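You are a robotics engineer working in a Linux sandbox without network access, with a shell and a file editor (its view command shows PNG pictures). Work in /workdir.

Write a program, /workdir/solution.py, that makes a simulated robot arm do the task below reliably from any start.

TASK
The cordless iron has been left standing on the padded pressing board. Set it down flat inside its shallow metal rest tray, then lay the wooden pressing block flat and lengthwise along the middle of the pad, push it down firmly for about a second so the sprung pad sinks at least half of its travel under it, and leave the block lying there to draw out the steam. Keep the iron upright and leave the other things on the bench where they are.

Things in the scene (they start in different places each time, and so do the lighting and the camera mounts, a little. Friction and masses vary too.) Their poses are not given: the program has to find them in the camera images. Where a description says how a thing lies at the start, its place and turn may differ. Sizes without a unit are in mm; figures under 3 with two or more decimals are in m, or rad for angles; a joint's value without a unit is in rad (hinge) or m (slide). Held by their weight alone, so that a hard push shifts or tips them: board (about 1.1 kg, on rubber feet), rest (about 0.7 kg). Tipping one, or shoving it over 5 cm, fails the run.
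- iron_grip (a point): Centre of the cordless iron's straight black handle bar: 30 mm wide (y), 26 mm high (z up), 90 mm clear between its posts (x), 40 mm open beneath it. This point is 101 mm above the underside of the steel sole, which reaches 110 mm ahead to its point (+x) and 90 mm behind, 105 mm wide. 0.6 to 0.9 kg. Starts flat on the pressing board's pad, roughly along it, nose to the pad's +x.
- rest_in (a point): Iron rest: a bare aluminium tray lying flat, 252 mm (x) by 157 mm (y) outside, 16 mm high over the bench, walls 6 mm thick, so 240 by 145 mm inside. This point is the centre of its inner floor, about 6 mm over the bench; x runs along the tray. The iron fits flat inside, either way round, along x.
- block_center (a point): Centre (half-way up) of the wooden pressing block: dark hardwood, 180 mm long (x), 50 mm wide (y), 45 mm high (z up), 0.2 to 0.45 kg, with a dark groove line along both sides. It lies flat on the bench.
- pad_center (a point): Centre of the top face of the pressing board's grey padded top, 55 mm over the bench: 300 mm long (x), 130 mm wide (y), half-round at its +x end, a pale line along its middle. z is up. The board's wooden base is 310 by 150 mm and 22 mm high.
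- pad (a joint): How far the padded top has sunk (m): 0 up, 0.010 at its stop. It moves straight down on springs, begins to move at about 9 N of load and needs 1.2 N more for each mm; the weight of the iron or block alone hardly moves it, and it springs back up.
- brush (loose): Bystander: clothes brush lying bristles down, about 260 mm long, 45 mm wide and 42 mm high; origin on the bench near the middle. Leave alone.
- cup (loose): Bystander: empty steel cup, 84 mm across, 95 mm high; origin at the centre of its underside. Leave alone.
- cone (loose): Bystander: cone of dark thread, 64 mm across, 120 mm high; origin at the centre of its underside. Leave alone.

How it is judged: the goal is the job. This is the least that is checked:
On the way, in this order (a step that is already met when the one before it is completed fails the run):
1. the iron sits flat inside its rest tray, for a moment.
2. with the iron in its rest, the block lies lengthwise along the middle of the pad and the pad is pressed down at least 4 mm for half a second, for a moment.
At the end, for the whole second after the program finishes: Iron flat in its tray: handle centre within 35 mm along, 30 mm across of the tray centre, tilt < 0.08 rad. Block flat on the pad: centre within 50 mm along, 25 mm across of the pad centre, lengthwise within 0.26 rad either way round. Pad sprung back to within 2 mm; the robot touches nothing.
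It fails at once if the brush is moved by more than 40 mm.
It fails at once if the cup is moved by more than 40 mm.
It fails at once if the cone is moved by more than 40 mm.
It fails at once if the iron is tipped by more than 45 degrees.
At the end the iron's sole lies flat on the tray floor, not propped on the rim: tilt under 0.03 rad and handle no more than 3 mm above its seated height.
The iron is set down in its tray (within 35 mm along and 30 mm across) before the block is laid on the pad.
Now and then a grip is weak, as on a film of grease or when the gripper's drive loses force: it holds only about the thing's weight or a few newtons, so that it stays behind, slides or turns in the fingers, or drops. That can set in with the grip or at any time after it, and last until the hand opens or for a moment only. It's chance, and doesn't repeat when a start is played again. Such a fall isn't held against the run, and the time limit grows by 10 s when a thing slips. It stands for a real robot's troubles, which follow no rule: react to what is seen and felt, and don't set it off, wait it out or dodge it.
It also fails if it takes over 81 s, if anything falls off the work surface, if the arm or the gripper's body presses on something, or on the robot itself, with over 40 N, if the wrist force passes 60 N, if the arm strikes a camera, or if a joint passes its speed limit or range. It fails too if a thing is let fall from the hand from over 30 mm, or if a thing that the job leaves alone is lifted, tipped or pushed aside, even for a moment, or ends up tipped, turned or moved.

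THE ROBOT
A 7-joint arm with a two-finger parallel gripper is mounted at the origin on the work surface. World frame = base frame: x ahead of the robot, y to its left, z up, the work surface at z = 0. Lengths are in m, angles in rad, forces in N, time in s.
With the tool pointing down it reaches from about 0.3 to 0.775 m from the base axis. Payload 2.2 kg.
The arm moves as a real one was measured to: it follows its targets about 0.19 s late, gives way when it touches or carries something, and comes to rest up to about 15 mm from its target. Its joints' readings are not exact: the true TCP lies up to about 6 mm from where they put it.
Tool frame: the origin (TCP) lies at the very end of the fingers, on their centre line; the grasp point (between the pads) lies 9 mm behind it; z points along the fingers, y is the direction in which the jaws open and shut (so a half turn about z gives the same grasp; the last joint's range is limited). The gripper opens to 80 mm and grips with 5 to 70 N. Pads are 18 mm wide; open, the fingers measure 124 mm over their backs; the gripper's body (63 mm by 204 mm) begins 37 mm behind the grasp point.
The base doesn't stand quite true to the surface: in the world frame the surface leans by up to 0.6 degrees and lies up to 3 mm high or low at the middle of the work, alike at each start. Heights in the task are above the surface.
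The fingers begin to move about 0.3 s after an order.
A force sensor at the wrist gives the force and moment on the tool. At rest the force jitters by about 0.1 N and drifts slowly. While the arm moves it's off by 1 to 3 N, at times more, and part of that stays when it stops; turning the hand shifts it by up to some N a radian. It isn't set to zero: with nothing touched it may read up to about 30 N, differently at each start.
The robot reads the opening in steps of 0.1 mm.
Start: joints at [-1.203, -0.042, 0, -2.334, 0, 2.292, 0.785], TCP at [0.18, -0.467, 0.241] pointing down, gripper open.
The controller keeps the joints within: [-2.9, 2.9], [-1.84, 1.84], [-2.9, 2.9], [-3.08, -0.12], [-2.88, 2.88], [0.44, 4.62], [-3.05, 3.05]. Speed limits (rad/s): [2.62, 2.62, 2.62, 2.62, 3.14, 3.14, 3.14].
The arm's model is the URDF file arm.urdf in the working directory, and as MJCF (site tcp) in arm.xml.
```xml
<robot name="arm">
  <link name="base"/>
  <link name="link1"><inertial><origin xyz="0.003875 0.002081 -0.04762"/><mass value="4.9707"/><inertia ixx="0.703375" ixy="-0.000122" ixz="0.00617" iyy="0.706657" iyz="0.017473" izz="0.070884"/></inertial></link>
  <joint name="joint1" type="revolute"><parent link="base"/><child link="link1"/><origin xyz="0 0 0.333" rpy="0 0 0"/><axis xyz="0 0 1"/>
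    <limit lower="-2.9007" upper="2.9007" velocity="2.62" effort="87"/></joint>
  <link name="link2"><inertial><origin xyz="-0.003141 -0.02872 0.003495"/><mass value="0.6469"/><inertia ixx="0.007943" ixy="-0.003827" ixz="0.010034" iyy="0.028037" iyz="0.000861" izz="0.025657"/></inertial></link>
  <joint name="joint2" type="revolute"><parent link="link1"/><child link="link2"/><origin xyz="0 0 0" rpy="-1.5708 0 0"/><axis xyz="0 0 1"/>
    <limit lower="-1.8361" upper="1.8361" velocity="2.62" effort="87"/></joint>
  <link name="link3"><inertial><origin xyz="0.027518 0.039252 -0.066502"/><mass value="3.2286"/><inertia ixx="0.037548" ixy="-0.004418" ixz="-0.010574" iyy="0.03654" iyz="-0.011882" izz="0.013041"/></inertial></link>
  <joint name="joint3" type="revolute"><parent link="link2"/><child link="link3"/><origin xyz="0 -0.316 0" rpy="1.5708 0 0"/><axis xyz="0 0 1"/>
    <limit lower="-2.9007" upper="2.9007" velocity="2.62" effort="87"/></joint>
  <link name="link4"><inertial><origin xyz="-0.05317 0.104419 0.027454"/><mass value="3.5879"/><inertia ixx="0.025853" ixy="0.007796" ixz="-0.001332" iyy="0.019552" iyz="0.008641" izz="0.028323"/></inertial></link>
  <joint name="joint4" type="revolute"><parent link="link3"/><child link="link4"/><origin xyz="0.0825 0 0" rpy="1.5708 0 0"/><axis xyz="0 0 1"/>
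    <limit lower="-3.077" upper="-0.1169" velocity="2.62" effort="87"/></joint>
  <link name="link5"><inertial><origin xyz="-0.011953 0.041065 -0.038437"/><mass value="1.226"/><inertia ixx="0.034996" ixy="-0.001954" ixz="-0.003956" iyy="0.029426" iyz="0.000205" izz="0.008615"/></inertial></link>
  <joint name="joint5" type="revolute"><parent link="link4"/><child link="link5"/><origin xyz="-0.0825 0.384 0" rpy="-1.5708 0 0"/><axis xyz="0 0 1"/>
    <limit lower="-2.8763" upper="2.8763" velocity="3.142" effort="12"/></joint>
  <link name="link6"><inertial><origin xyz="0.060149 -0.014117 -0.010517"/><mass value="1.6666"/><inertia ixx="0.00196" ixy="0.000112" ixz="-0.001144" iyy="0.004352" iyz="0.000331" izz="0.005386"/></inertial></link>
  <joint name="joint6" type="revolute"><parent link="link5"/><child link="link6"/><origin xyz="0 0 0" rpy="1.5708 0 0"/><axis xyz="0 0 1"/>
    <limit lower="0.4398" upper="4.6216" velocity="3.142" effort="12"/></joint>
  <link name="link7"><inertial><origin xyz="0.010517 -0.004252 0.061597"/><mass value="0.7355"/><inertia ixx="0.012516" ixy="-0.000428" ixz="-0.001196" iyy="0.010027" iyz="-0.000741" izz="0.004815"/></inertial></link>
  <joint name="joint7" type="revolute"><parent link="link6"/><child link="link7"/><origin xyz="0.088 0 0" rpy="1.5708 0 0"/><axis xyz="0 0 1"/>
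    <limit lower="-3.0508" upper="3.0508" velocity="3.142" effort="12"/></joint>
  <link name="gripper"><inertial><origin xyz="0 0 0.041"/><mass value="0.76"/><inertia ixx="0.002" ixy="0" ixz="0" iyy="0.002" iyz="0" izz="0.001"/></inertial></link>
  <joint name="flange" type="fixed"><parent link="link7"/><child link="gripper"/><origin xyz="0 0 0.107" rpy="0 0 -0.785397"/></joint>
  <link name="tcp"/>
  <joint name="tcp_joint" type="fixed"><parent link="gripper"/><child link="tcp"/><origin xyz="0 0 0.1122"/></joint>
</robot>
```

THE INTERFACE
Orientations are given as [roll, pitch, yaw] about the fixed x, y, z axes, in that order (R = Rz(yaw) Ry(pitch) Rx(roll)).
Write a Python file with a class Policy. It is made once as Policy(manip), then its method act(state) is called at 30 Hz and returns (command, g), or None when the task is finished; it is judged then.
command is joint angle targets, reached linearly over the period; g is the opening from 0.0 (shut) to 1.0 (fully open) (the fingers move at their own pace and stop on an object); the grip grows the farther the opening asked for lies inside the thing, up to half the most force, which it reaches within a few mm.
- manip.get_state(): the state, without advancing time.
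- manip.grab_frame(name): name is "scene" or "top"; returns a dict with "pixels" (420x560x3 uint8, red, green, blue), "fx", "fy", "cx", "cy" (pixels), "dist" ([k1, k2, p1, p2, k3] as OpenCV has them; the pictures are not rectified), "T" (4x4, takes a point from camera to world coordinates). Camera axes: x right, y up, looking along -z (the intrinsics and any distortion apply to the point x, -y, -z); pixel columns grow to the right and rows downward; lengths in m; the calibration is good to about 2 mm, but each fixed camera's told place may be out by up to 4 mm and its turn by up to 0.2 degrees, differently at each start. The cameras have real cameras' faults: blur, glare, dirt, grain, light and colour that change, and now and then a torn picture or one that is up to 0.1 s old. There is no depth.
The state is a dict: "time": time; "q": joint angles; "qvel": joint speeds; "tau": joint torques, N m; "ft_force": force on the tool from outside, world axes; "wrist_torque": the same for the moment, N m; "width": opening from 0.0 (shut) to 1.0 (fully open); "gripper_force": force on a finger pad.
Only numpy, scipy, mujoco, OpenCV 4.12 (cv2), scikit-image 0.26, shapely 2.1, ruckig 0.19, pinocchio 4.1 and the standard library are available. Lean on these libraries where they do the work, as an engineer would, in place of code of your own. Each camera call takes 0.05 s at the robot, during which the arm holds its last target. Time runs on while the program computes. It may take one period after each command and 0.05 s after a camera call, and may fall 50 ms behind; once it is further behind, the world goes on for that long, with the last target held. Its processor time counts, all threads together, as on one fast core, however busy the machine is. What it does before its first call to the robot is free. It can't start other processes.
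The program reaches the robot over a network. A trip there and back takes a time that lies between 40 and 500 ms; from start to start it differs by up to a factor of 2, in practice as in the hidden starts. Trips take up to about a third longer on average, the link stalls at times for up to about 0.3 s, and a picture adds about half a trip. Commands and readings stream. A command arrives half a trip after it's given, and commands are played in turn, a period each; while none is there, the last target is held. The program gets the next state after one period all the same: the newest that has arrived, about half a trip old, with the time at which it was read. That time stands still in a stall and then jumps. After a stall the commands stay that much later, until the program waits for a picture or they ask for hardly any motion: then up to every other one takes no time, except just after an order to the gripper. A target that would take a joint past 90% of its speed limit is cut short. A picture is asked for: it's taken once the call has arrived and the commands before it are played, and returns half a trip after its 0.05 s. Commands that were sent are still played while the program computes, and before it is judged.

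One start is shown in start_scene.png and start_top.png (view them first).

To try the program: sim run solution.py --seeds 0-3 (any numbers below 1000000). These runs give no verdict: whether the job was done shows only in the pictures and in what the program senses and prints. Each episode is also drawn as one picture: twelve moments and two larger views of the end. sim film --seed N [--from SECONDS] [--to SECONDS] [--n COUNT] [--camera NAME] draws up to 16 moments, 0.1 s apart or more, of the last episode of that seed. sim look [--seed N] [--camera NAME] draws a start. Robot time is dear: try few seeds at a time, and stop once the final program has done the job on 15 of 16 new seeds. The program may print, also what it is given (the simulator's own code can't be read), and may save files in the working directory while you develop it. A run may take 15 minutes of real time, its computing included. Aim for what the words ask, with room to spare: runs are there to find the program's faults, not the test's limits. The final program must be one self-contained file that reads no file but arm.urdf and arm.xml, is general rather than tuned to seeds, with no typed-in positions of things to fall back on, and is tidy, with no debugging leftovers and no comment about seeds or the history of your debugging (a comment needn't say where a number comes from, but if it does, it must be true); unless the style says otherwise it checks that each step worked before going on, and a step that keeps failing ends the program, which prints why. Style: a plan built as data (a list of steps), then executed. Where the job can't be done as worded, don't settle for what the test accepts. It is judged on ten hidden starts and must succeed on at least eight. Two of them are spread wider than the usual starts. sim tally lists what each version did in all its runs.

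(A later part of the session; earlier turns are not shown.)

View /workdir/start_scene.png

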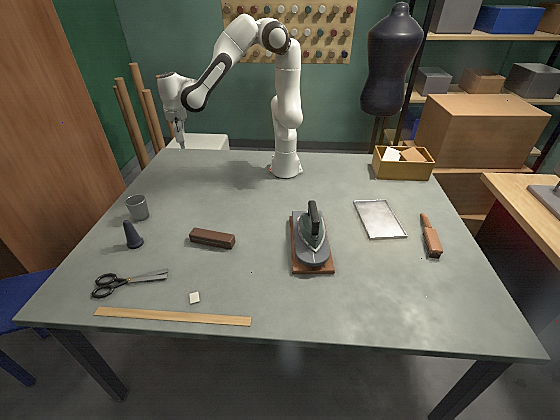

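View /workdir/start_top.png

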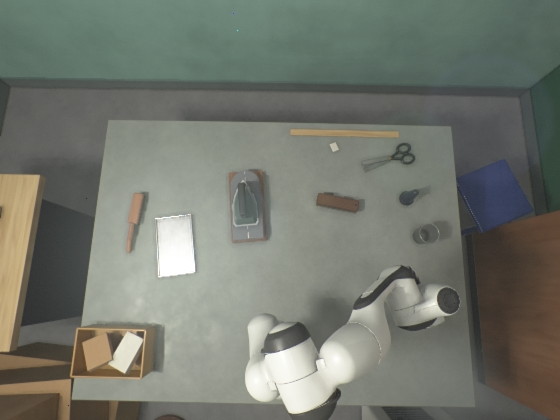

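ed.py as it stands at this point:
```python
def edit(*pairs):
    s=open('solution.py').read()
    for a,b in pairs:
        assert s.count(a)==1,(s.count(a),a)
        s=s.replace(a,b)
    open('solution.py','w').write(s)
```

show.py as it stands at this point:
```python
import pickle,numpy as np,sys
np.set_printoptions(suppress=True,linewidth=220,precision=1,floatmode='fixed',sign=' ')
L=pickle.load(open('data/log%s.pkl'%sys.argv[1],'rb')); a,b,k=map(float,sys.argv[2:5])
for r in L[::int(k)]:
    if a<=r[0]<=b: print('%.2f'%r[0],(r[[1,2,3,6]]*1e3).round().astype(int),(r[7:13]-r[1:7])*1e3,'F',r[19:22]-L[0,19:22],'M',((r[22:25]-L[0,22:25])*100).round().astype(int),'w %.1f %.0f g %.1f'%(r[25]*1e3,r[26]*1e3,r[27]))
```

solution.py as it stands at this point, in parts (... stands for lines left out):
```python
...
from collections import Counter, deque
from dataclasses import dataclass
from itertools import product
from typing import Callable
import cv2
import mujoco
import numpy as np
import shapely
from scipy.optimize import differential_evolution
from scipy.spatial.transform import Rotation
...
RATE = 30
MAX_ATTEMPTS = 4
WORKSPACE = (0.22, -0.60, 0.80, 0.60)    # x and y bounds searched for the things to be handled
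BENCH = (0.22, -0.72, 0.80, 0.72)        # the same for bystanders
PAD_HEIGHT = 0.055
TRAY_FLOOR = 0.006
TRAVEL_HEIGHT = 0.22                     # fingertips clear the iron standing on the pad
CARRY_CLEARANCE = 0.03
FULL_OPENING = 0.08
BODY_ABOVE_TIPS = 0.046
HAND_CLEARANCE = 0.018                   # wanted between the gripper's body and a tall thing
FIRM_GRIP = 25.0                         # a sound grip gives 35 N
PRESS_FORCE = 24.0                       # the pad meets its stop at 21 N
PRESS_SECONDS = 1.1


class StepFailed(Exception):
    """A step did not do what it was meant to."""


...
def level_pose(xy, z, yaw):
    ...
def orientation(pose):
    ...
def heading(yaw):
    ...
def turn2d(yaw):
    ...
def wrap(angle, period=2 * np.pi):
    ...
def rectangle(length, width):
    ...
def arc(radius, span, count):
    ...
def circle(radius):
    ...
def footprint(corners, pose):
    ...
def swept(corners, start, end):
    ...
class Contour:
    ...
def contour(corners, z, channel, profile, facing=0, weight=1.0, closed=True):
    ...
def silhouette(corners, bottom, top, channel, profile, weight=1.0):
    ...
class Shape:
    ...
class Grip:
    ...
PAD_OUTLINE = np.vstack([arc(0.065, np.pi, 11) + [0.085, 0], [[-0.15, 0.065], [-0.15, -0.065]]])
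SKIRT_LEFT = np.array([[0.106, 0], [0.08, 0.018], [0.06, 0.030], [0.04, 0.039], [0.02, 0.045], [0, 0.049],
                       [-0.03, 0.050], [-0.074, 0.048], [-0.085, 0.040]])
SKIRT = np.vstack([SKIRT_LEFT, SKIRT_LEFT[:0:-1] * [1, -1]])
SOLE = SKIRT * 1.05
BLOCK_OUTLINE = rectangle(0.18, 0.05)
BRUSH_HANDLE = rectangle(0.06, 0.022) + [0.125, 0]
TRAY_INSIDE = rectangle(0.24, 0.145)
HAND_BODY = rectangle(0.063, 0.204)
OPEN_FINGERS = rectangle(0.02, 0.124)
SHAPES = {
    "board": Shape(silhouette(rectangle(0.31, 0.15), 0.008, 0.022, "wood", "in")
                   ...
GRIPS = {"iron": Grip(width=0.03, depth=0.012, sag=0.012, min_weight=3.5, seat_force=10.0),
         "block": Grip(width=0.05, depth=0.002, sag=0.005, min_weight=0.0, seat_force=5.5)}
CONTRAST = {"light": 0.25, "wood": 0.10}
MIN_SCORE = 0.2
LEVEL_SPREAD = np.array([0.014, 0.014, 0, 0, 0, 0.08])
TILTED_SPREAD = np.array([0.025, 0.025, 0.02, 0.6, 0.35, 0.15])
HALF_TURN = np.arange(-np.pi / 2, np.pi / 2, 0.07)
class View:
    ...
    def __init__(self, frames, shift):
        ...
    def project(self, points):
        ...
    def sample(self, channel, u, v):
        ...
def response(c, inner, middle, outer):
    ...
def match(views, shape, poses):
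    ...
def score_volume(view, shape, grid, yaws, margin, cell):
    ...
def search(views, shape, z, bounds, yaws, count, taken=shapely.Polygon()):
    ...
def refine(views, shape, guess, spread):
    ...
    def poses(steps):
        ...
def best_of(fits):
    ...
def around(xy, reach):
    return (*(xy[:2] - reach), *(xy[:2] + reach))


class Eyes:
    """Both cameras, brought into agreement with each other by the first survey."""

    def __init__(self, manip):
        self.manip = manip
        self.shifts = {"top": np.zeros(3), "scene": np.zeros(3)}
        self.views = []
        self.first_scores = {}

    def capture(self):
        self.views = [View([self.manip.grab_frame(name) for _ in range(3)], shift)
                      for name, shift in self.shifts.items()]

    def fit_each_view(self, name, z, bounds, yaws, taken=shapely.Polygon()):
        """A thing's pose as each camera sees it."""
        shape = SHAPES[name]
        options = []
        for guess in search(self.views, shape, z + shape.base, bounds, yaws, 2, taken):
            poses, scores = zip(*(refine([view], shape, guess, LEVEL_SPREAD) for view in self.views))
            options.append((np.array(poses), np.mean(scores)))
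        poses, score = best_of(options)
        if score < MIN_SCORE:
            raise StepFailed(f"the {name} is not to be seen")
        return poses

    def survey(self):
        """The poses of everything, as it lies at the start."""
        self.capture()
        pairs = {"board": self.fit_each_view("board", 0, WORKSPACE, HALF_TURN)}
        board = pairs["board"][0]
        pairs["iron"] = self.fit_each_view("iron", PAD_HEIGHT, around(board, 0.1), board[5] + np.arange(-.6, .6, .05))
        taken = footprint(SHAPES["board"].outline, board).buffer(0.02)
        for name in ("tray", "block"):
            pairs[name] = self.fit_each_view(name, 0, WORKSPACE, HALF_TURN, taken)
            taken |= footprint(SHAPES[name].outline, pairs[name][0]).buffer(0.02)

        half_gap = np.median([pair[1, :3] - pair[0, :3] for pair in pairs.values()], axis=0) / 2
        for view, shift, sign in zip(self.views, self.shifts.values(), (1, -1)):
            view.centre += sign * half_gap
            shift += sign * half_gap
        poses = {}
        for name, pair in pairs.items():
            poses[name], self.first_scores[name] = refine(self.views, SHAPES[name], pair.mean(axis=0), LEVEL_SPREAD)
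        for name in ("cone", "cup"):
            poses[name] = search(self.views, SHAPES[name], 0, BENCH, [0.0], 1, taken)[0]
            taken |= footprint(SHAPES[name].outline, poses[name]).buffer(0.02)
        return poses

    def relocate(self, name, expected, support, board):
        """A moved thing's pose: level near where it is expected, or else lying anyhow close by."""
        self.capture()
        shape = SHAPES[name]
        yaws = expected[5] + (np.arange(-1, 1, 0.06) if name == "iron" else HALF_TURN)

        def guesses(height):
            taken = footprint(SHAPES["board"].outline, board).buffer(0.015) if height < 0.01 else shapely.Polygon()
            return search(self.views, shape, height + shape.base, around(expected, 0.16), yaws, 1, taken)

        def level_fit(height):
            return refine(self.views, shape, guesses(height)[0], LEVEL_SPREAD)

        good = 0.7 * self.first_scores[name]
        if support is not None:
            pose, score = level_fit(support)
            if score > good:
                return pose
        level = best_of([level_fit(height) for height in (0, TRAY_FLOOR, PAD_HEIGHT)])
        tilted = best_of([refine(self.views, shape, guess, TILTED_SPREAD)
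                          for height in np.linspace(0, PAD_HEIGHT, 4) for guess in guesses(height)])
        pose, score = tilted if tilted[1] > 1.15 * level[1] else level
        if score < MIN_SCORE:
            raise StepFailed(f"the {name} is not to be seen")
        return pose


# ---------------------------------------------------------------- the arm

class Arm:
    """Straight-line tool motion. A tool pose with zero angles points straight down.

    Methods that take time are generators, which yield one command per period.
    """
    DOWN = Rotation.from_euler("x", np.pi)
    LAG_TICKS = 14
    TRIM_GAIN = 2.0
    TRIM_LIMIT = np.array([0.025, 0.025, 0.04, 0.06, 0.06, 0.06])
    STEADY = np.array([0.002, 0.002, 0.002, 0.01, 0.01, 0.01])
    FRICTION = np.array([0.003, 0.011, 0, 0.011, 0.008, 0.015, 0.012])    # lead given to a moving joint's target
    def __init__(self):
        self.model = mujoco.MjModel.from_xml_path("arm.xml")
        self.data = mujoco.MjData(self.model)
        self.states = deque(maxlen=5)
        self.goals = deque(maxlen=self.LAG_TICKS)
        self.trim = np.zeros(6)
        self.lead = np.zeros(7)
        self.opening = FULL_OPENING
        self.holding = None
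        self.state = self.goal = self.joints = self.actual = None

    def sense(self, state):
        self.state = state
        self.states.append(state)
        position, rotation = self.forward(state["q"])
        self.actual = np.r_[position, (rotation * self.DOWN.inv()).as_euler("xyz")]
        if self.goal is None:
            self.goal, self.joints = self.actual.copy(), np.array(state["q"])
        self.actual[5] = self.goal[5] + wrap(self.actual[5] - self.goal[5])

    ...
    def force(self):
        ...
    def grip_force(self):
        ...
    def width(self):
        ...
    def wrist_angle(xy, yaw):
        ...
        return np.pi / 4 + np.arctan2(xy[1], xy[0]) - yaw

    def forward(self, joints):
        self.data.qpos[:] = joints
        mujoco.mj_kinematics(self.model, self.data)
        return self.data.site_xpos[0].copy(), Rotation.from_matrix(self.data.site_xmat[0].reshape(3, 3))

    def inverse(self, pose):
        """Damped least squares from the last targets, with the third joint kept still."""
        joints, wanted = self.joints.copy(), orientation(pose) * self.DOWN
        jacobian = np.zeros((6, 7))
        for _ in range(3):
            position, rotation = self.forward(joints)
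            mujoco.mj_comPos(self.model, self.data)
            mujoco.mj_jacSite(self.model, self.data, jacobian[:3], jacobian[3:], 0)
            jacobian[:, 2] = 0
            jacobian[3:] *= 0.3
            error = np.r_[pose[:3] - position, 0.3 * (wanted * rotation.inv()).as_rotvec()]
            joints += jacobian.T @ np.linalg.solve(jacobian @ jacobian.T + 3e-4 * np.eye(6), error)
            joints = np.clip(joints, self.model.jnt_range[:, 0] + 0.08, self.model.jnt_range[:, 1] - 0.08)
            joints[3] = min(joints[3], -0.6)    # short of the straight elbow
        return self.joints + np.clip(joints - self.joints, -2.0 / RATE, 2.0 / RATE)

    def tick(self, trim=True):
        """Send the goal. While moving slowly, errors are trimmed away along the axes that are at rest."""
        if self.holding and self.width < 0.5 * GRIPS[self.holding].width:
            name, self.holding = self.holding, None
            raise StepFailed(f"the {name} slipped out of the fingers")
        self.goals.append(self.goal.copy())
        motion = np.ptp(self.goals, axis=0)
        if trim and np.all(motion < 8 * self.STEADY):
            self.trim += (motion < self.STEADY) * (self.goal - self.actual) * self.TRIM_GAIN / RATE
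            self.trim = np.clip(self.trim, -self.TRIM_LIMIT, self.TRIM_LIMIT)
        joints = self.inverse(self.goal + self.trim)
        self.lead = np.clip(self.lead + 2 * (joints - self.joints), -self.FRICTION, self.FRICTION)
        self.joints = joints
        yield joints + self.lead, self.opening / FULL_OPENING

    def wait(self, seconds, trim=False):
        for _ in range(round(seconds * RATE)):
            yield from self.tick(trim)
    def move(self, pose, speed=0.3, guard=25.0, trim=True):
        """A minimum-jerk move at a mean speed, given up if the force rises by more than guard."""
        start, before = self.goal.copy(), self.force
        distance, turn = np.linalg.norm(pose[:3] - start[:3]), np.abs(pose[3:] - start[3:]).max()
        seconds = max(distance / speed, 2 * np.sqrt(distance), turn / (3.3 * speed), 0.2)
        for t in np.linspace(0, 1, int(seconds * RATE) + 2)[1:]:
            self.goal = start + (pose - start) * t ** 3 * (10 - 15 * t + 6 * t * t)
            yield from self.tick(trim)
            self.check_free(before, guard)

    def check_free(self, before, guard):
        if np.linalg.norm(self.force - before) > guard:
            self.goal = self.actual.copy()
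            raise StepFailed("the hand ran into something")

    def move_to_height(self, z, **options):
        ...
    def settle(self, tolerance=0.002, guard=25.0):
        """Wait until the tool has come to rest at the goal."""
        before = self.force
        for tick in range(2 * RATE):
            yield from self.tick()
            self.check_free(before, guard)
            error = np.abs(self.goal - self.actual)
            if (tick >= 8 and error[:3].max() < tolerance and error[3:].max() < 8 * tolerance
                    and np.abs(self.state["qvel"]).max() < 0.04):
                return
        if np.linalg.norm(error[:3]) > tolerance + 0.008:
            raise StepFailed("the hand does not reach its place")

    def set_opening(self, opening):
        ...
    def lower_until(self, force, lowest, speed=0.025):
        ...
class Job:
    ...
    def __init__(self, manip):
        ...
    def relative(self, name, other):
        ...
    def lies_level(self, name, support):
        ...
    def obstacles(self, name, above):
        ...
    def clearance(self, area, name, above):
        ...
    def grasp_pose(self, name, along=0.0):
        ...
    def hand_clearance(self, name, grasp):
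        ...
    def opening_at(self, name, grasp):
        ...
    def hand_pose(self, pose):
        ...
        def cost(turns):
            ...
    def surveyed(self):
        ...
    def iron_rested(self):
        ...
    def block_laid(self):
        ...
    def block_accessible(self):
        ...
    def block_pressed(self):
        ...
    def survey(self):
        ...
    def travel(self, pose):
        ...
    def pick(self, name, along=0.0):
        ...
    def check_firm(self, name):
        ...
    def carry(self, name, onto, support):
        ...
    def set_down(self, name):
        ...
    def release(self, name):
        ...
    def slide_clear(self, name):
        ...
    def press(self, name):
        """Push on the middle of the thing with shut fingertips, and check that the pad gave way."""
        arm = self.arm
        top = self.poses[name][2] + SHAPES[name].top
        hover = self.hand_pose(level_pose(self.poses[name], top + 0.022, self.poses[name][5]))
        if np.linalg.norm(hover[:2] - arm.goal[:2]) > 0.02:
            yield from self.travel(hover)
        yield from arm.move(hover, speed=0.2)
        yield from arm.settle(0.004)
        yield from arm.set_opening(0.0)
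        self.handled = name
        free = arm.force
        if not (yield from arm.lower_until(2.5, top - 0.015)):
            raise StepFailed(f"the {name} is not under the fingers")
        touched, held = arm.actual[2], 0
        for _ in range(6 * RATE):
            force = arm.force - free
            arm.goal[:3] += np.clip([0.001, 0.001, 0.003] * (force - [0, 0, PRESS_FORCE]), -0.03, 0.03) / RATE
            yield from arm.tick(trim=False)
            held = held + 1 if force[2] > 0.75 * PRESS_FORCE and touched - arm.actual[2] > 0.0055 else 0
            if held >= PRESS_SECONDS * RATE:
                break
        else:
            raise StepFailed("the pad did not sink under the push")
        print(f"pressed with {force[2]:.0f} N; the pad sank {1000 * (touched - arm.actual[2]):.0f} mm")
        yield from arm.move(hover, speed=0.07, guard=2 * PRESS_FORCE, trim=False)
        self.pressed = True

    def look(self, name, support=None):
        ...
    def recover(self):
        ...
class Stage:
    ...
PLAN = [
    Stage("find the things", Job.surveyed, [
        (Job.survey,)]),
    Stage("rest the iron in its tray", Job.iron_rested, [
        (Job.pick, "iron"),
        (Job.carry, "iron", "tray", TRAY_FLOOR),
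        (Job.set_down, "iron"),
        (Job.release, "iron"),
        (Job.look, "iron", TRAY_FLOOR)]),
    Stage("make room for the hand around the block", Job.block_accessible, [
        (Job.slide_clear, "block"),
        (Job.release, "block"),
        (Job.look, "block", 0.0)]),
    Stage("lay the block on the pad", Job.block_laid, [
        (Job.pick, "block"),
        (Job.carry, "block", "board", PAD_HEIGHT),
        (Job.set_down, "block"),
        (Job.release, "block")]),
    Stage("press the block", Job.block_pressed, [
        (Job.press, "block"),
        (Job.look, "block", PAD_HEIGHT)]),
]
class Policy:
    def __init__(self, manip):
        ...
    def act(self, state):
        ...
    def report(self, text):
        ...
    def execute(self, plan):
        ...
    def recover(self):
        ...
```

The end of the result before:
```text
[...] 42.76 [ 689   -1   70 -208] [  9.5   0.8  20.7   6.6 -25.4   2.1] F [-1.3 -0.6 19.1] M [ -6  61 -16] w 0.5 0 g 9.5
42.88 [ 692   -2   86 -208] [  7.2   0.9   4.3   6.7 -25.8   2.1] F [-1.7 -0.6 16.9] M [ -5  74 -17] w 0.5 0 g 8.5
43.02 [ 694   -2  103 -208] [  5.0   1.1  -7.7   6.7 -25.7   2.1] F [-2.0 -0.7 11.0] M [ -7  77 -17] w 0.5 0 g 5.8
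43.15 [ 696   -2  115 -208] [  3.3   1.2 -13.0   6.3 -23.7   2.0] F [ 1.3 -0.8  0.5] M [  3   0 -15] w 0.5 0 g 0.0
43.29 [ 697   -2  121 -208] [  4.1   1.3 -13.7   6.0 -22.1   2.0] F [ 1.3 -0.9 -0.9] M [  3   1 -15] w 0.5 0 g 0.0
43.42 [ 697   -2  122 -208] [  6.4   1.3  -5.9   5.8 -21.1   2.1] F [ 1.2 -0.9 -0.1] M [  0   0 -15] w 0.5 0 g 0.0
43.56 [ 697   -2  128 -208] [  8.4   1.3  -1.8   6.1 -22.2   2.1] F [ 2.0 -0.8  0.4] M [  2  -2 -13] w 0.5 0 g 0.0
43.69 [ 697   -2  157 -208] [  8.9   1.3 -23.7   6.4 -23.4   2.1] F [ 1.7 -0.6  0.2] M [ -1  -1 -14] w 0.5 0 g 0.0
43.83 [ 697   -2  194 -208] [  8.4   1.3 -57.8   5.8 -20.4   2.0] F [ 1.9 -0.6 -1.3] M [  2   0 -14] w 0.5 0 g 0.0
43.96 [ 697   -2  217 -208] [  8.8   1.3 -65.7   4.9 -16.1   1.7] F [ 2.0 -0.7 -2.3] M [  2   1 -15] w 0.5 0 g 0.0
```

```bash
cd /workdir; python3 - <<'E'
from ed import edit
s=open('solution.py').read()
a=s.index('        self.goals.append('); b=s.index('    def wait(')
edit((s[a:b],'''        self.goals.append(self.goal.copy())
        self.trims.append(self.trim.copy())
        motion = np.ptp(self.goals, axis=0)
        if trim and self.fresh and np.all(motion < 8 * self.STEADY):
            error = self.goal - self.actual - (self.trim - self.trims[0])    # less the trim still on its way
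            self.trim += (motion < self.STEADY) * error * self.TRIM_GAIN / RATE
            self.trim = np.clip(self.trim, -self.TRIM_LIMIT, self.TRIM_LIMIT)
        nominal = self.inverse(self.goal, self.nominal)
        self.lead = np.clip(self.lead + nominal - self.nominal, -self.FRICTION, self.FRICTION)
        self.nominal, self.joints = nominal, self.inverse(self.goal + self.trim, self.joints)
        yield self.joints + self.lead, self.opening / FULL_OPENING

'''),
('TRIM_GAIN = 2.0','TRIM_GAIN = 4.0'),('LAG_TICKS = 14','LAG_TICKS = 16'),
('[0.003, 0.011, 0, 0.011, 0.008, 0.015, 0.012]','[0.003, 0.009, 0, 0.009, 0.007, 0.013, 0.01]'),
('''        self.trim = np.zeros(6)
''','''        self.trims = deque(maxlen=self.LAG_TICKS)
        self.trim = np.zeros(6)
'''),
('''        self.state = self.goal = self.joints = self.actual = None
''','''        self.fresh = False
        self.state = self.actual = self.goal = self.nominal = self.joints = None
'''),
('''        self.state = state
''','''        self.fresh = self.state is None or state["time"] > self.state["time"]
        self.state = state
'''),
('''            self.goal, self.joints = self.actual.copy(), np.array(state["q"])
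''','''            self.goal = self.actual.copy()
            self.nominal = self.joints = np.array(state["q"])
'''),
('def inverse(self, pose):','def inverse(self, pose, last):'),
('joints, wanted = self.joints.copy(),','joints, wanted = last.copy(),'),
('return self.joints + np.clip(joints - self.joints,','return last + np.clip(joints - last,'),
('2 * np.sqrt(distance)','3.2 * np.sqrt(distance)'),
('''        free = arm.force
''','''        free = arm.force[2]
'''),
('''            force = arm.force - free
            arm.goal[:3] += np.clip([0.001, 0.001, 0.003] * (force - [0, 0, PRESS_FORCE]), -0.03, 0.03) / RATE
''','''            force = arm.force[2] - free
            arm.goal[2] -= np.clip(0.0025 * (PRESS_FORCE - force), 0, 0.03) / RATE
'''),
('if force[2] > 0.75','if force > 0.75'),('{force[2]:.0f} N','{force:.0f} N'),('PRESS_SECONDS = 1.1','PRESS_SECONDS = 1.0'),
('tick >= 8 and','tick >= 10 and'),
('for tick in range(2 * RATE):','for tick in range(3 * RATE):'),
)
E
cat solution.py hook.py > dev.py; sim run dev.py --seeds 11,18,29,32 | tee out.txt; python3 show.py $(grep -m1 TAG out.txt | awk '{print $2}') 3.5 18 5
```

```text
seed 11: ran (49.74 s, 0.93 s of it while the program computed)
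  peaks (forces smoothed over 0.04 s; joint_speed as a share of its limit): {'wrist_N': 25.24, 'joint_speed': 0.37}
  printed:
    TAG 219041079_25339
      0.0 s  find the things
      0.0 s  rest the iron in its tray
    board[ 0.518 -0.085 -0.236] iron[ 0.483 -0.07  -0.279] tray[0.524 0.444 0.013] block[ 0.392 -0.422 -0.841] cone[ 0.565 -0.605  0.   ] cup[ 0.4   -0.615  0.   ]
       9.0 first touch w 31.4 err [-0.669  0.552  1.313]
       18.2 lowered True z 0.0971 xy err [1.069 0.646] w 29.6
       saw iron [ 0.51   0.444  0.107  0.     0.    -0.013] score 0.36/0.42 rel [-0.014  0.    -0.027]
     23.5 s  lay the block on the pad
       30.0 first touch w 50.4 err [ 1.714 -1.525  0.957]
       35.8 lowered True z 0.0783 xy err [1.958 0.953] w 49.6
     37.2 s  press the block
       40.8 lowered True z 0.0986 xy err [-3.267  0.513] w 0.5
    pressed with 24 N; the pad sank 10 mm
       saw block [ 0.524 -0.084  0.077  0.     0.    -0.243] score 0.39/0.45 rel [ 0.006  0.003 -0.006]
     47.6 s  done
seed 18: ran (49.3 s, 1.0 s of it while the program computed)
  peaks (forces smoothed over 0.04 s; joint_speed as a share of its limit): {'wrist_N': 25.4, 'joint_speed': 0.42}
  printed:
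    TAG 219041095_25340
      0.0 s  find the things
      0.0 s  rest the iron in its tray
    board[ 0.521  0.053 -0.209] iron[ 0.545  0.048 -0.182] tray[0.466 0.372 0.192] block[ 0.466 -0.368 -0.399] cone[ 0.55  -0.515  0.   ] cup[ 0.445 -0.565  0.   ]
       9.3 first touch w 41.3 err [-0.844  0.06   1.096]
       17.1 lowered True z 0.0953 xy err [0.769 0.595] w 29.6
       saw iron [0.458 0.372 0.107 0.    0.    0.187] score 0.41/0.43 rel [-0.008  0.002 -0.005]
     22.1 s  lay the block on the pad
       29.4 first touch w 69.3 err [ 1.826 -1.535  0.237]
       35.5 lowered True z 0.0767 xy err [1.267 1.066] w 49.5
     37.0 s  press the block
       40.4 lowered True z 0.0988 xy err [-3.628 -0.35 ] w 0.5
    pressed with 24 N; the pad sank 10 mm
       saw block [ 0.528  0.059  0.077  0.     0.    -0.203] score 0.36/0.48 rel [0.006 0.008 0.005]
     47.2 s  done
seed 29: ran (61.76 s, 1.84 s of it while the program computed)
  peaks (forces smoothed over 0.04 s; joint_speed as a share of its limit): {'wrist_N': 24.89, 'joint_speed': 0.35}
  printed:
    TAG 219041292_25342
      0.0 s  find the things
      0.0 s  rest the iron in its tray
    board[ 0.517 -0.11  -0.114] iron[ 0.476 -0.11  -0.121] tray[0.365 0.365 0.102] block[ 0.465 -0.417 -0.549] cone[ 0.585 -0.565  0.   ] cup[ 0.445 -0.595  0.   ]
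       8.9 first touch w 40.5 err [-0.7    0.247  1.277]
      8.9 s  failed: the fingers closed to 40 mm, which is not the iron
       saw iron [ 0.477 -0.106  0.156  0.     0.    -0.108] score 0.44/0.43 rel [ 0.063 -0.48  -0.21 ]
     13.4 s  rest the iron in its tray
       22.3 first touch w 40.5 err [-1.002  0.036  0.39 ]
       30.4 lowered True z 0.0944 xy err [0.095 0.483] w 29.6
       saw iron [0.357 0.361 0.107 0.    0.    0.103] score 0.34/0.43 rel [-0.008 -0.003  0.001]
     35.3 s  lay the block on the pad
       41.9 first touch w 65.2 err [ 1.425 -0.922  1.096]
       47.6 lowered True z 0.0775 xy err [0.317 1.244] w 49.5
     49.1 s  press the block
       52.7 lowered True z 0.0987 xy err [-3.701  0.708] w 0.5
    pressed with 23 N; the pad sank 10 mm
       saw block [ 0.526 -0.107  0.077  0.     0.    -0.143] score 0.43/0.50 rel [ 0.008  0.003 -0.028]
     59.5 s  done
seed 32: ran (50.99 s, 1.06 s of it while the program computed)
  peaks (forces smoothed over 0.04 s; joint_speed as a share of its limit): {'wrist_N': 26.66, 'joint_speed': 0.45}
  printed:
    TAG 219041087_25338
      0.0 s  find the things
      0.0 s  rest the iron in its tray
    board[ 0.579  0.017 -0.082] iron[ 0.581  0.026 -0.063] tray[ 0.571 -0.25   0.034] block[ 0.503  0.295 -1.574] cone[ 0.555 -0.535  0.   ] cup[ 0.455 -0.575  0.   ]
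       9.4 first touch w 44.6 err [-0.63   0.091  0.631]
       17.0 lowered True z 0.0948 xy err [ 0.749 -0.143] w 29.6
       saw iron [ 0.565 -0.241  0.107  0.     0.     0.028] score 0.44/0.50 rel [-0.005  0.009 -0.005]
     22.0 s  lay the block on the pad
       30.2 first touch w 63.5 err [0.023 0.335 0.505]
       36.8 lowered True z 0.0771 xy err [ 2.099 -0.723] w 49.6
     38.2 s  press the block
       41.8 lowered True z 0.0995 xy err [-3.784 -0.396] w 0.5
    pressed with 25 N; the pad sank 10 mm
       saw block [ 0.577  0.021  0.077  0.     0.    -3.217] score 0.51/0.59 rel [-0.002  0.005  0.007]
     48.9 s  done
seed 11 drawn, picture: /workdir/pics/film_47_11.png
seed 18 drawn, picture: /workdir/pics/film_47_18.png
seed 29 drawn, picture: /workdir/pics/film_47_29.png
seed 32 drawn, picture: /workdir/pics/film_47_32.png
4 run
3.57 [ 479  -75  220 -292] [-27.3 -27.4   3.4   0.0  -4.3 -75.1] F [ 1.1  0.1  0.6] M [  2   3  11] w 80.0 80 g 0.0
3.72 [ 483  -70  220 -280] [-15.6 -13.2   0.8  -0.1  -2.2 -41.0] F [ 0.8  1.1 -0.1] M [  1   1  11] w 80.0 80 g 0.0
3.72 [ 483  -70  220 -279] [-15.8 -13.6   1.2  -0.1  -2.2 -41.7] F [ 0.8  1.1 -0.1] M [  1   1  11] w 80.0 80 g 0.0
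4.07 [ 483  -70  210 -279] [-1.5  0.4  7.8 -0.2  0.0 -8.4] F [ 0.8  0.1  0.1] M [-2  4 11] w 80.0 80 g 0.0
4.24 [ 483  -70  194 -279] [-0.7  0.4 23.6 -0.1 -0.6 -8.2] F [ 0.7  0.2  0.2] M [-6  5 12] w 80.0 80 g 0.0
4.40 [ 483  -70  189 -279] [-0.9  0.5 26.9 -0.5  2.1 -8.0] F [ 0.8  0.2  0.9] M [-4  5 11] w 80.0 80 g 0.0
4.57 [ 483  -70  189 -279] [-2.3  0.7 14.5 -1.5 10.0 -8.0] F [ 0.7  0.1  0.4] M [-5  3 11] w 80.0 80 g 0.0
4.74 [ 483  -70  189 -279] [-4.8  1.1 -4.0 -2.8 20.2 -8.0] F [ 0.5  0.7 -1.1] M [-5  5 11] w 80.0 80 g 0.0
4.90 [ 483  -70  189 -279] [-4.5  1.1 -9.7 -3.1 22.6 -8.0] F [ 0.7  0.3 -0.3] M [-4  4 10] w 80.0 80 g 0.0
5.07 [ 483  -70  189 -279] [-2.7  0.8 -9.1 -1.9 14.2 -8.0] F [ 0.6  0.2  0.2] M [-6  3 11] w 80.0 80 g 0.0
5.23 [ 483  -70  189 -279] [-1.7  0.7 -8.7 -1.3 10.2 -7.9] F [ 0.7  0.2  0.0] M [-4  5 11] w 80.0 80 g 0.0
5.40 [ 483  -70  189 -279] [-0.9  0.6 -7.6 -1.0  7.8 -7.9] F [ 0.8  0.1  0.2] M [-6  5 11] w 80.0 80 g 0.0
5.57 [ 483  -70  189 -279] [-0.6  0.5 -6.5 -0.6  5.6 -7.9] F [ 0.7  0.1 -0.0] M [-4  3 11] w 80.0 80 g 0.0
5.73 [ 483  -70  189 -279] [-0.3  0.5 -5.5 -0.4  3.6 -7.8] F [ 0.6 -0.1  0.0] M [-5  5 10] w 80.0 80 g 0.0
5.91 [ 483  -70  189 -279] [ 0.3  0.4 -3.9  0.1  0.3 -6.7] F [ 1.0  0.2  0.1] M [-4  6 11] w 80.0 80 g 0.0
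6.07 [ 483  -70  189 -279] [ 0.7  0.3 -2.5  0.5 -2.3 -5.3] F [ 0.9  0.1  0.3] M [-4  6 11] w 80.0 80 g 0.0
6.23 [ 483  -70  184 -279] [ 0.8  0.3  2.5  0.6 -3.2 -4.0] F [ 0.7  0.1  0.2] M [-5  6 11] w 80.0 80 g 0.0
6.40 [ 483  -70  172 -279] [ 0.8  0.3 14.4  0.6 -3.2 -3.0] F [ 0.8  0.1  0.1] M [-4  6 12] w 80.0 80 g 0.0
6.57 [ 483  -70  158 -279] [ 0.4  0.4 28.6  0.4 -2.1 -2.3] F [ 0.7  0.1  0.7] M [-5  5 11] w 80.0 80 g 0.0
6.73 [ 483  -70  147 -279] [-0.9  0.6 31.9  0.3 -0.7 -2.0] F [ 1.3  0.6  0.5] M [-3  6 11] w 80.0 80 g 0.0
6.90 [ 483  -70  144 -279] [-2.0  0.8 20.4  0.2  0.8 -1.9] F [ 1.2 -0.2  0.3] M [-5  6 12] w 80.0 80 g 0.0
7.08 [ 483  -70  144 -279] [-2.3  0.8  7.7 -0.2  4.6 -1.9] F [ 0.8  0.4 -0.2] M [-5  6 11] w 80.0 80 g 0.0
7.24 [ 483  -70  144 -279] [-2.3  0.8  3.7 -0.3  6.2 -1.9] F [ 0.7  0.3 -0.1] M [-4  5 11] w 80.0 80 g 0.0
7.40 [ 483  -70  144 -279] [-1.7  0.8  3.9  0.0  3.6 -1.3] F [ 0.6  0.3  0.2] M [-4  4 11] w 80.0 80 g 0.0
7.57 [ 483  -70  144 -279] [-1.1  0.7  4.1  0.4  0.9 -0.7] F [ 0.7  0.1  0.3] M [-5  6 10] w 80.0 80 g 0.0
7.73 [ 483  -70  144 -279] [-1.0  0.6  3.7  0.5  0.3 -0.6] F [ 0.8  0.1  0.2] M [-4  6 13] w 80.0 80 g 0.0
7.90 [ 483  -70  144 -279] [-1.1  0.7  2.7  0.4  1.3 -0.6] F [ 0.7  0.0  0.1] M [-4  5 11] w 80.0 80 g 0.0
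8.07 [ 483  -70  144 -279] [-1.0  0.7  2.1  0.4  1.1 -0.4] F [ 0.7 -0.0  0.2] M [-5  5 11] w 80.0 80 g 0.0
8.23 [ 483  -70  144 -279] [-0.7  0.6  1.8  0.6 -0.0 -0.2] F [ 0.8 -0.0  0.3] M [-6  7 10] w 80.0 0 g 0.0
8.40 [ 483  -70  144 -279] [-0.7  0.6  1.4  0.6 -0.2 -0.1] F [ 0.9 -0.1  0.1] M [-4  6 11] w 80.0 0 g 0.0
8.57 [ 483  -70  144 -279] [-0.7  0.6  1.3  0.6 -0.2 -0.1] F [ 0.9 -0.0  0.2] M [-4  6 11] w 73.9 0 g 0.0
8.73 [ 483  -70  144 -279] [-0.7  0.6  1.3  0.6 -0.2 -0.1] F [ 0.8 -0.0  0.1] M [-5  6 11] w 57.8 0 g 0.0
8.90 [ 483  -70  144 -279] [-0.7  0.6  1.3  0.6 -0.2 -0.1] F [ 0.8  0.0  0.1] M [-6  8 10] w 41.3 0 g 0.0
9.07 [ 483  -70  144 -279] [-0.6  0.4  1.3  0.6 -0.5 -0.3] F [ 0.3 -0.1  0.9] M [-12  17   3] w 29.6 0 g 35.0
9.23 [ 483  -70  145 -279] [-0.6  0.4  0.1  0.6 -0.5 -0.3] F [ 0.5 -0.2  0.9] M [-16  16   4] w 29.6 0 g 35.0
9.40 [ 483  -70  157 -279] [ -0.6   0.4 -11.9   0.6  -0.7  -0.3] F [ 0.0 -0.1 -1.2] M [-16  25   5] w 29.6 0 g 35.0
9.57 [ 483  -70  171 -279] [ -0.4   0.3 -25.2   0.6  -0.8  -0.0] F [ 0.8 -0.3 -7.2] M [-9  2 10] w 29.6 0 g 35.0
9.73 [ 483  -70  174 -279] [  1.4   0.1 -18.5   0.3   1.0   0.3] F [ 0.6  0.4 -7.1] M [-6  7 11] w 29.6 0 g 35.0
9.90 [ 483  -70  174 -279] [ 4.8 -0.4 -3.2  1.3 -7.8  0.3] F [ 0.7 -0.3 -5.4] M [-8  0 11] w 29.6 0 g 35.0
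10.07 [ 483  -70  174 -279] [  5.2  -0.5   2.7   1.9 -12.0   0.3] F [ 0.7  0.3 -5.8] M [-5  6 12] w 29.6 0 g 35.0
10.22 [ 483  -69  174 -278] [ 4.2 -1.6  2.4  1.3 -7.9 -0.4] F [ 1.0  0.0 -6.1] M [-6  7 10] w 29.6 0 g 35.0
10.41 [ 483  -61  174 -274] [ 2.6 -9.1  1.9  0.6 -2.9 -4.7] F [ 0.9  0.3 -6.5] M [-7  6 10] w 29.6 0 g 35.0
10.57 [ 484  -43  174 -264] [  1.3 -25.5   1.6   0.4  -1.6 -11.9] F [ 1.2 -0.3 -6.5] M [-17   1  11] w 29.6 0 g 35.0
10.73 [ 486  -13  174 -247] [ -0.6 -46.3   0.4   0.0   1.3 -10.9] F [ 0.8 -1.0 -6.8] M [-22   4  12] w 29.6 0 g 35.0
10.90 [ 489   28  174 -223] [ -2.6 -67.1  -1.0  -0.5   4.8 -13.8] F [ 0.6 -0.4 -7.0] M [-24   4  11] w 29.6 0 g 35.0
11.07 [ 492   80  174 -194] [ -4.2 -84.3  -1.1  -0.8   5.1 -22.2] F [ 0.7 -0.7 -5.9] M [-22  -2  12] w 29.6 0 g 35.0
11.23 [ 495  138  174 -161] [ -8.0 -97.0  -0.8  -0.8   3.8 -29.3] F [ 0.8 -0.8 -6.2] M [-17   4  11] w 29.6 0 g 35.0
11.40 [ 498  199  174 -126] [ -11.2 -104.7   -0.8    0.1    0.6  -33.7] F [ 0.1 -0.5 -6.7] M [-11   3  10] w 29.6 0 g 35.0
11.57 [502 260 174 -91] [ -13.1 -106.5   -0.2    0.9   -0.9  -34.6] F [ 0.7  0.3 -6.6] M [-9  3 10] w 29.6 0 g 35.0
11.72 [505 315 174 -60] [ -14.2 -105.0    0.4    1.6   -1.5  -33.4] F [ 1.8  0.5 -6.6] M [-5  3 13] w 29.6 0 g 35.0
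11.90 [508 363 174 -32] [-14.6 -91.2   0.4   1.9  -1.2 -25.0] F [ 0.7  0.7 -5.9] M [-1  3 12] w 29.6 0 g 35.0
12.07 [510 400 174 -11] [-14.3 -75.3  -0.3   1.7  -0.2 -15.5] F [ 0.8  1.2 -6.2] M [  5   1  14] w 29.6 0 g 35.0
12.22 [ 511  425  174    3] [-13.2 -58.2  -1.5   1.3   1.0  -5.3] F [ 1.0  0.8 -6.3] M [  7   1  13] w 29.6 0 g 35.0
12.40 [ 512  439  174   11] [-11.1 -36.3  -3.1   0.6   2.3   7.4] F [ 1.3  1.1 -6.2] M [ 9 -1 14] w 29.6 0 g 35.0
12.57 [ 512  443  174   13] [ -8.6 -19.0  -4.6   0.1   3.2  17.1] F [ 0.8  0.9 -6.6] M [ 7 -1 14] w 29.6 0 g 35.0
12.74 [ 512  443  174   13] [-6.0 -8.1 -5.4 -0.2  3.8 23.1] F [ 1.2  1.0 -6.6] M [ 3 -1 14] w 29.6 0 g 35.0
12.90 [ 512  443  165   13] [-4.2 -5.5  3.0 -0.5  4.2 24.0] F [ 1.2  0.4 -6.4] M [-9 -5 14] w 29.6 0 g 35.0
13.07 [ 512  443  145   13] [-3.4 -5.0 21.6 -0.7  4.3 19.3] F [ 0.9  0.6 -5.7] M [-4 -3 13] w 29.6 0 g 35.0
13.23 [ 512  443  129   13] [-3.5 -5.5 29.3 -4.3  8.3 12.6] F [ 0.5  0.4 -5.0] M [-7  0 13] w 29.6 0 g 35.0
13.40 [ 512  443  125   13] [-3.5 -5.7 16.0 -7.9 12.4 10.8] F [ 1.1  0.6 -6.5] M [-5 -3 14] w 29.6 0 g 35.0
13.57 [ 512  443  125   13] [ -3.6  -5.9  -1.0 -10.1  15.0  10.3] F [ 1.0  0.1 -7.0] M [-3 -4 13] w 29.6 0 g 35.0
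13.73 [ 512  443  125   13] [ -3.9  -6.2  -9.4 -11.7  16.8  10.2] F [ 1.1  0.4 -7.2] M [-3 -4 14] w 29.6 0 g 35.0
13.90 [ 512  443  125   13] [-3.3 -5.7 -9.6 -9.7 14.0  8.6] F [ 1.3  0.4 -6.6] M [-6 -2 14] w 29.6 0 g 35.0
14.07 [ 512  443  125   13] [-1.7 -4.5 -8.6 -5.4  7.7  4.8] F [ 0.8  0.4 -6.3] M [-3 -1 15] w 29.6 0 g 35.0
14.23 [ 512  443  125   13] [ 0.1 -3.0 -6.2 -2.0  3.2  2.9] F [ 1.1  0.6 -6.2] M [-4 -1 14] w 29.6 0 g 35.0
14.40 [ 512  443  125   13] [ 1.1 -2.1 -4.9  0.0  0.8  2.9] F [ 1.0  0.4 -6.2] M [-6 -1 15] w 29.6 0 g 35.0
14.57 [ 512  443  125   13] [ 1.1 -2.0 -4.8  0.1  0.8  2.6] F [ 1.0  0.3 -6.3] M [-8  0 15] w 29.6 0 g 35.0
14.73 [ 512  443  125   13] [ 0.8 -1.6 -4.7  0.1  0.5  1.4] F [ 0.9  0.4 -6.4] M [-8  0 13] w 29.6 0 g 35.0
14.91 [ 512  443  125   13] [ 1.0 -0.5 -3.8  1.3 -1.2  0.9] F [ 1.0  0.6 -6.3] M [-6  2 14] w 29.6 0 g 35.0
15.07 [ 512  443  125   13] [ 1.4  0.2 -3.1  2.4 -2.5  1.2] F [ 1.0  0.6 -6.3] M [-7  0 12] w 29.6 0 g 35.0
15.11 [ 512  443  125   13] [ 1.4  0.2 -3.1  2.5 -2.6  1.2] F [ 1.1  0.5 -6.2] M [-7 -1 13] w 29.6 0 g 35.0
15.40 [ 512  443  125   13] [ 1.4  0.3 -3.0  2.5 -2.6  0.8] F [ 1.1  0.3 -6.3] M [-7  0 13] w 29.6 0 g 35.0
15.57 [ 512  443  125   13] [ 1.4  0.3 -3.0  2.5 -2.6  0.5] F [ 1.1  0.4 -6.3] M [-7  1 14] w 29.6 0 g 35.0
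15.73 [ 512  443  122   13] [ 1.4  0.5 -0.4  2.7 -2.9  0.5] F [ 1.1  0.3 -6.1] M [-8  2 13] w 29.6 0 g 35.0
15.90 [ 512  443  118   13] [ 1.4  0.9  4.4  3.3 -3.7  0.6] F [ 1.0  0.1 -6.2] M [-8  1 13] w 29.6 0 g 35.0
16.07 [ 512  443  114   13] [ 1.3  1.0  8.7  3.4 -3.9  0.3] F [ 1.2  0.3 -6.1] M [-5  0 13] w 29.6 0 g 35.0
16.23 [ 512  443  110   13] [ 1.2  0.9 12.8  3.2 -3.8  0.0] F [ 1.2  0.4 -6.3] M [-6  0 13] w 29.6 0 g 35.0
16.40 [ 512  443  106   13] [ 0.5  0.2 15.5  1.2 -1.6 -0.2] F [ 1.3  0.5 -6.2] M [-8  3 14] w 29.6 0 g 35.0
16.57 [ 512  443  102   13] [-0.7 -0.8 15.8 -2.8  3.1 -0.2] F [ 1.1  0.3 -6.5] M [-6  0 14] w 29.6 0 g 35.0
16.73 [ 512  443   97   13] [-1.7 -1.7 15.8 -6.8  7.7 -0.3] F [ 0.7  0.4 -6.3] M [-4 -3 14] w 29.6 0 g 35.0
16.91 [ 512  443   93   13] [-2.1 -2.0 16.0 -8.2  9.3 -0.5] F [ 1.1  0.7 -6.1] M [-6  0 14] w 29.6 0 g 35.0
17.07 [ 512  443   89   13] [-1.6 -1.5 16.5 -6.1  6.8 -0.4] F [ 0.9  0.2 -6.4] M [-4 -2 13] w 29.6 0 g 35.0
17.24 [ 512  443   85   13] [-0.9 -1.0 16.6 -3.5  3.7 -0.3] F [ 1.1  0.4 -6.1] M [-4  0 13] w 29.6 0 g 35.0
17.40 [ 512  443   81   13] [-0.7 -0.7 17.1 -2.3  2.1 -0.2] F [ 0.3 -0.1 -4.6] M [-14  -7  10] w 29.6 0 g 35.0
17.57 [ 512  443   77   13] [ 0.2 -0.0 20.7  0.4 -2.6 -0.5] F [ 0.7  0.1 -3.9] M [-13  -7  10] w 29.6 0 g 35.0
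17.73 [ 512  443   72   13] [ 0.5  0.2 24.8  1.2 -4.3 -0.6] F [ 0.4 -0.4 -1.5] M [-35   9  10] w 29.6 0 g 35.0
17.90 [ 512  443   68   13] [ 0.6  0.3 28.9  1.6 -4.9 -0.6] F [ 0.1 -0.6  0.7] M [-49  18  11] w 29.6 0 g 35.0
```

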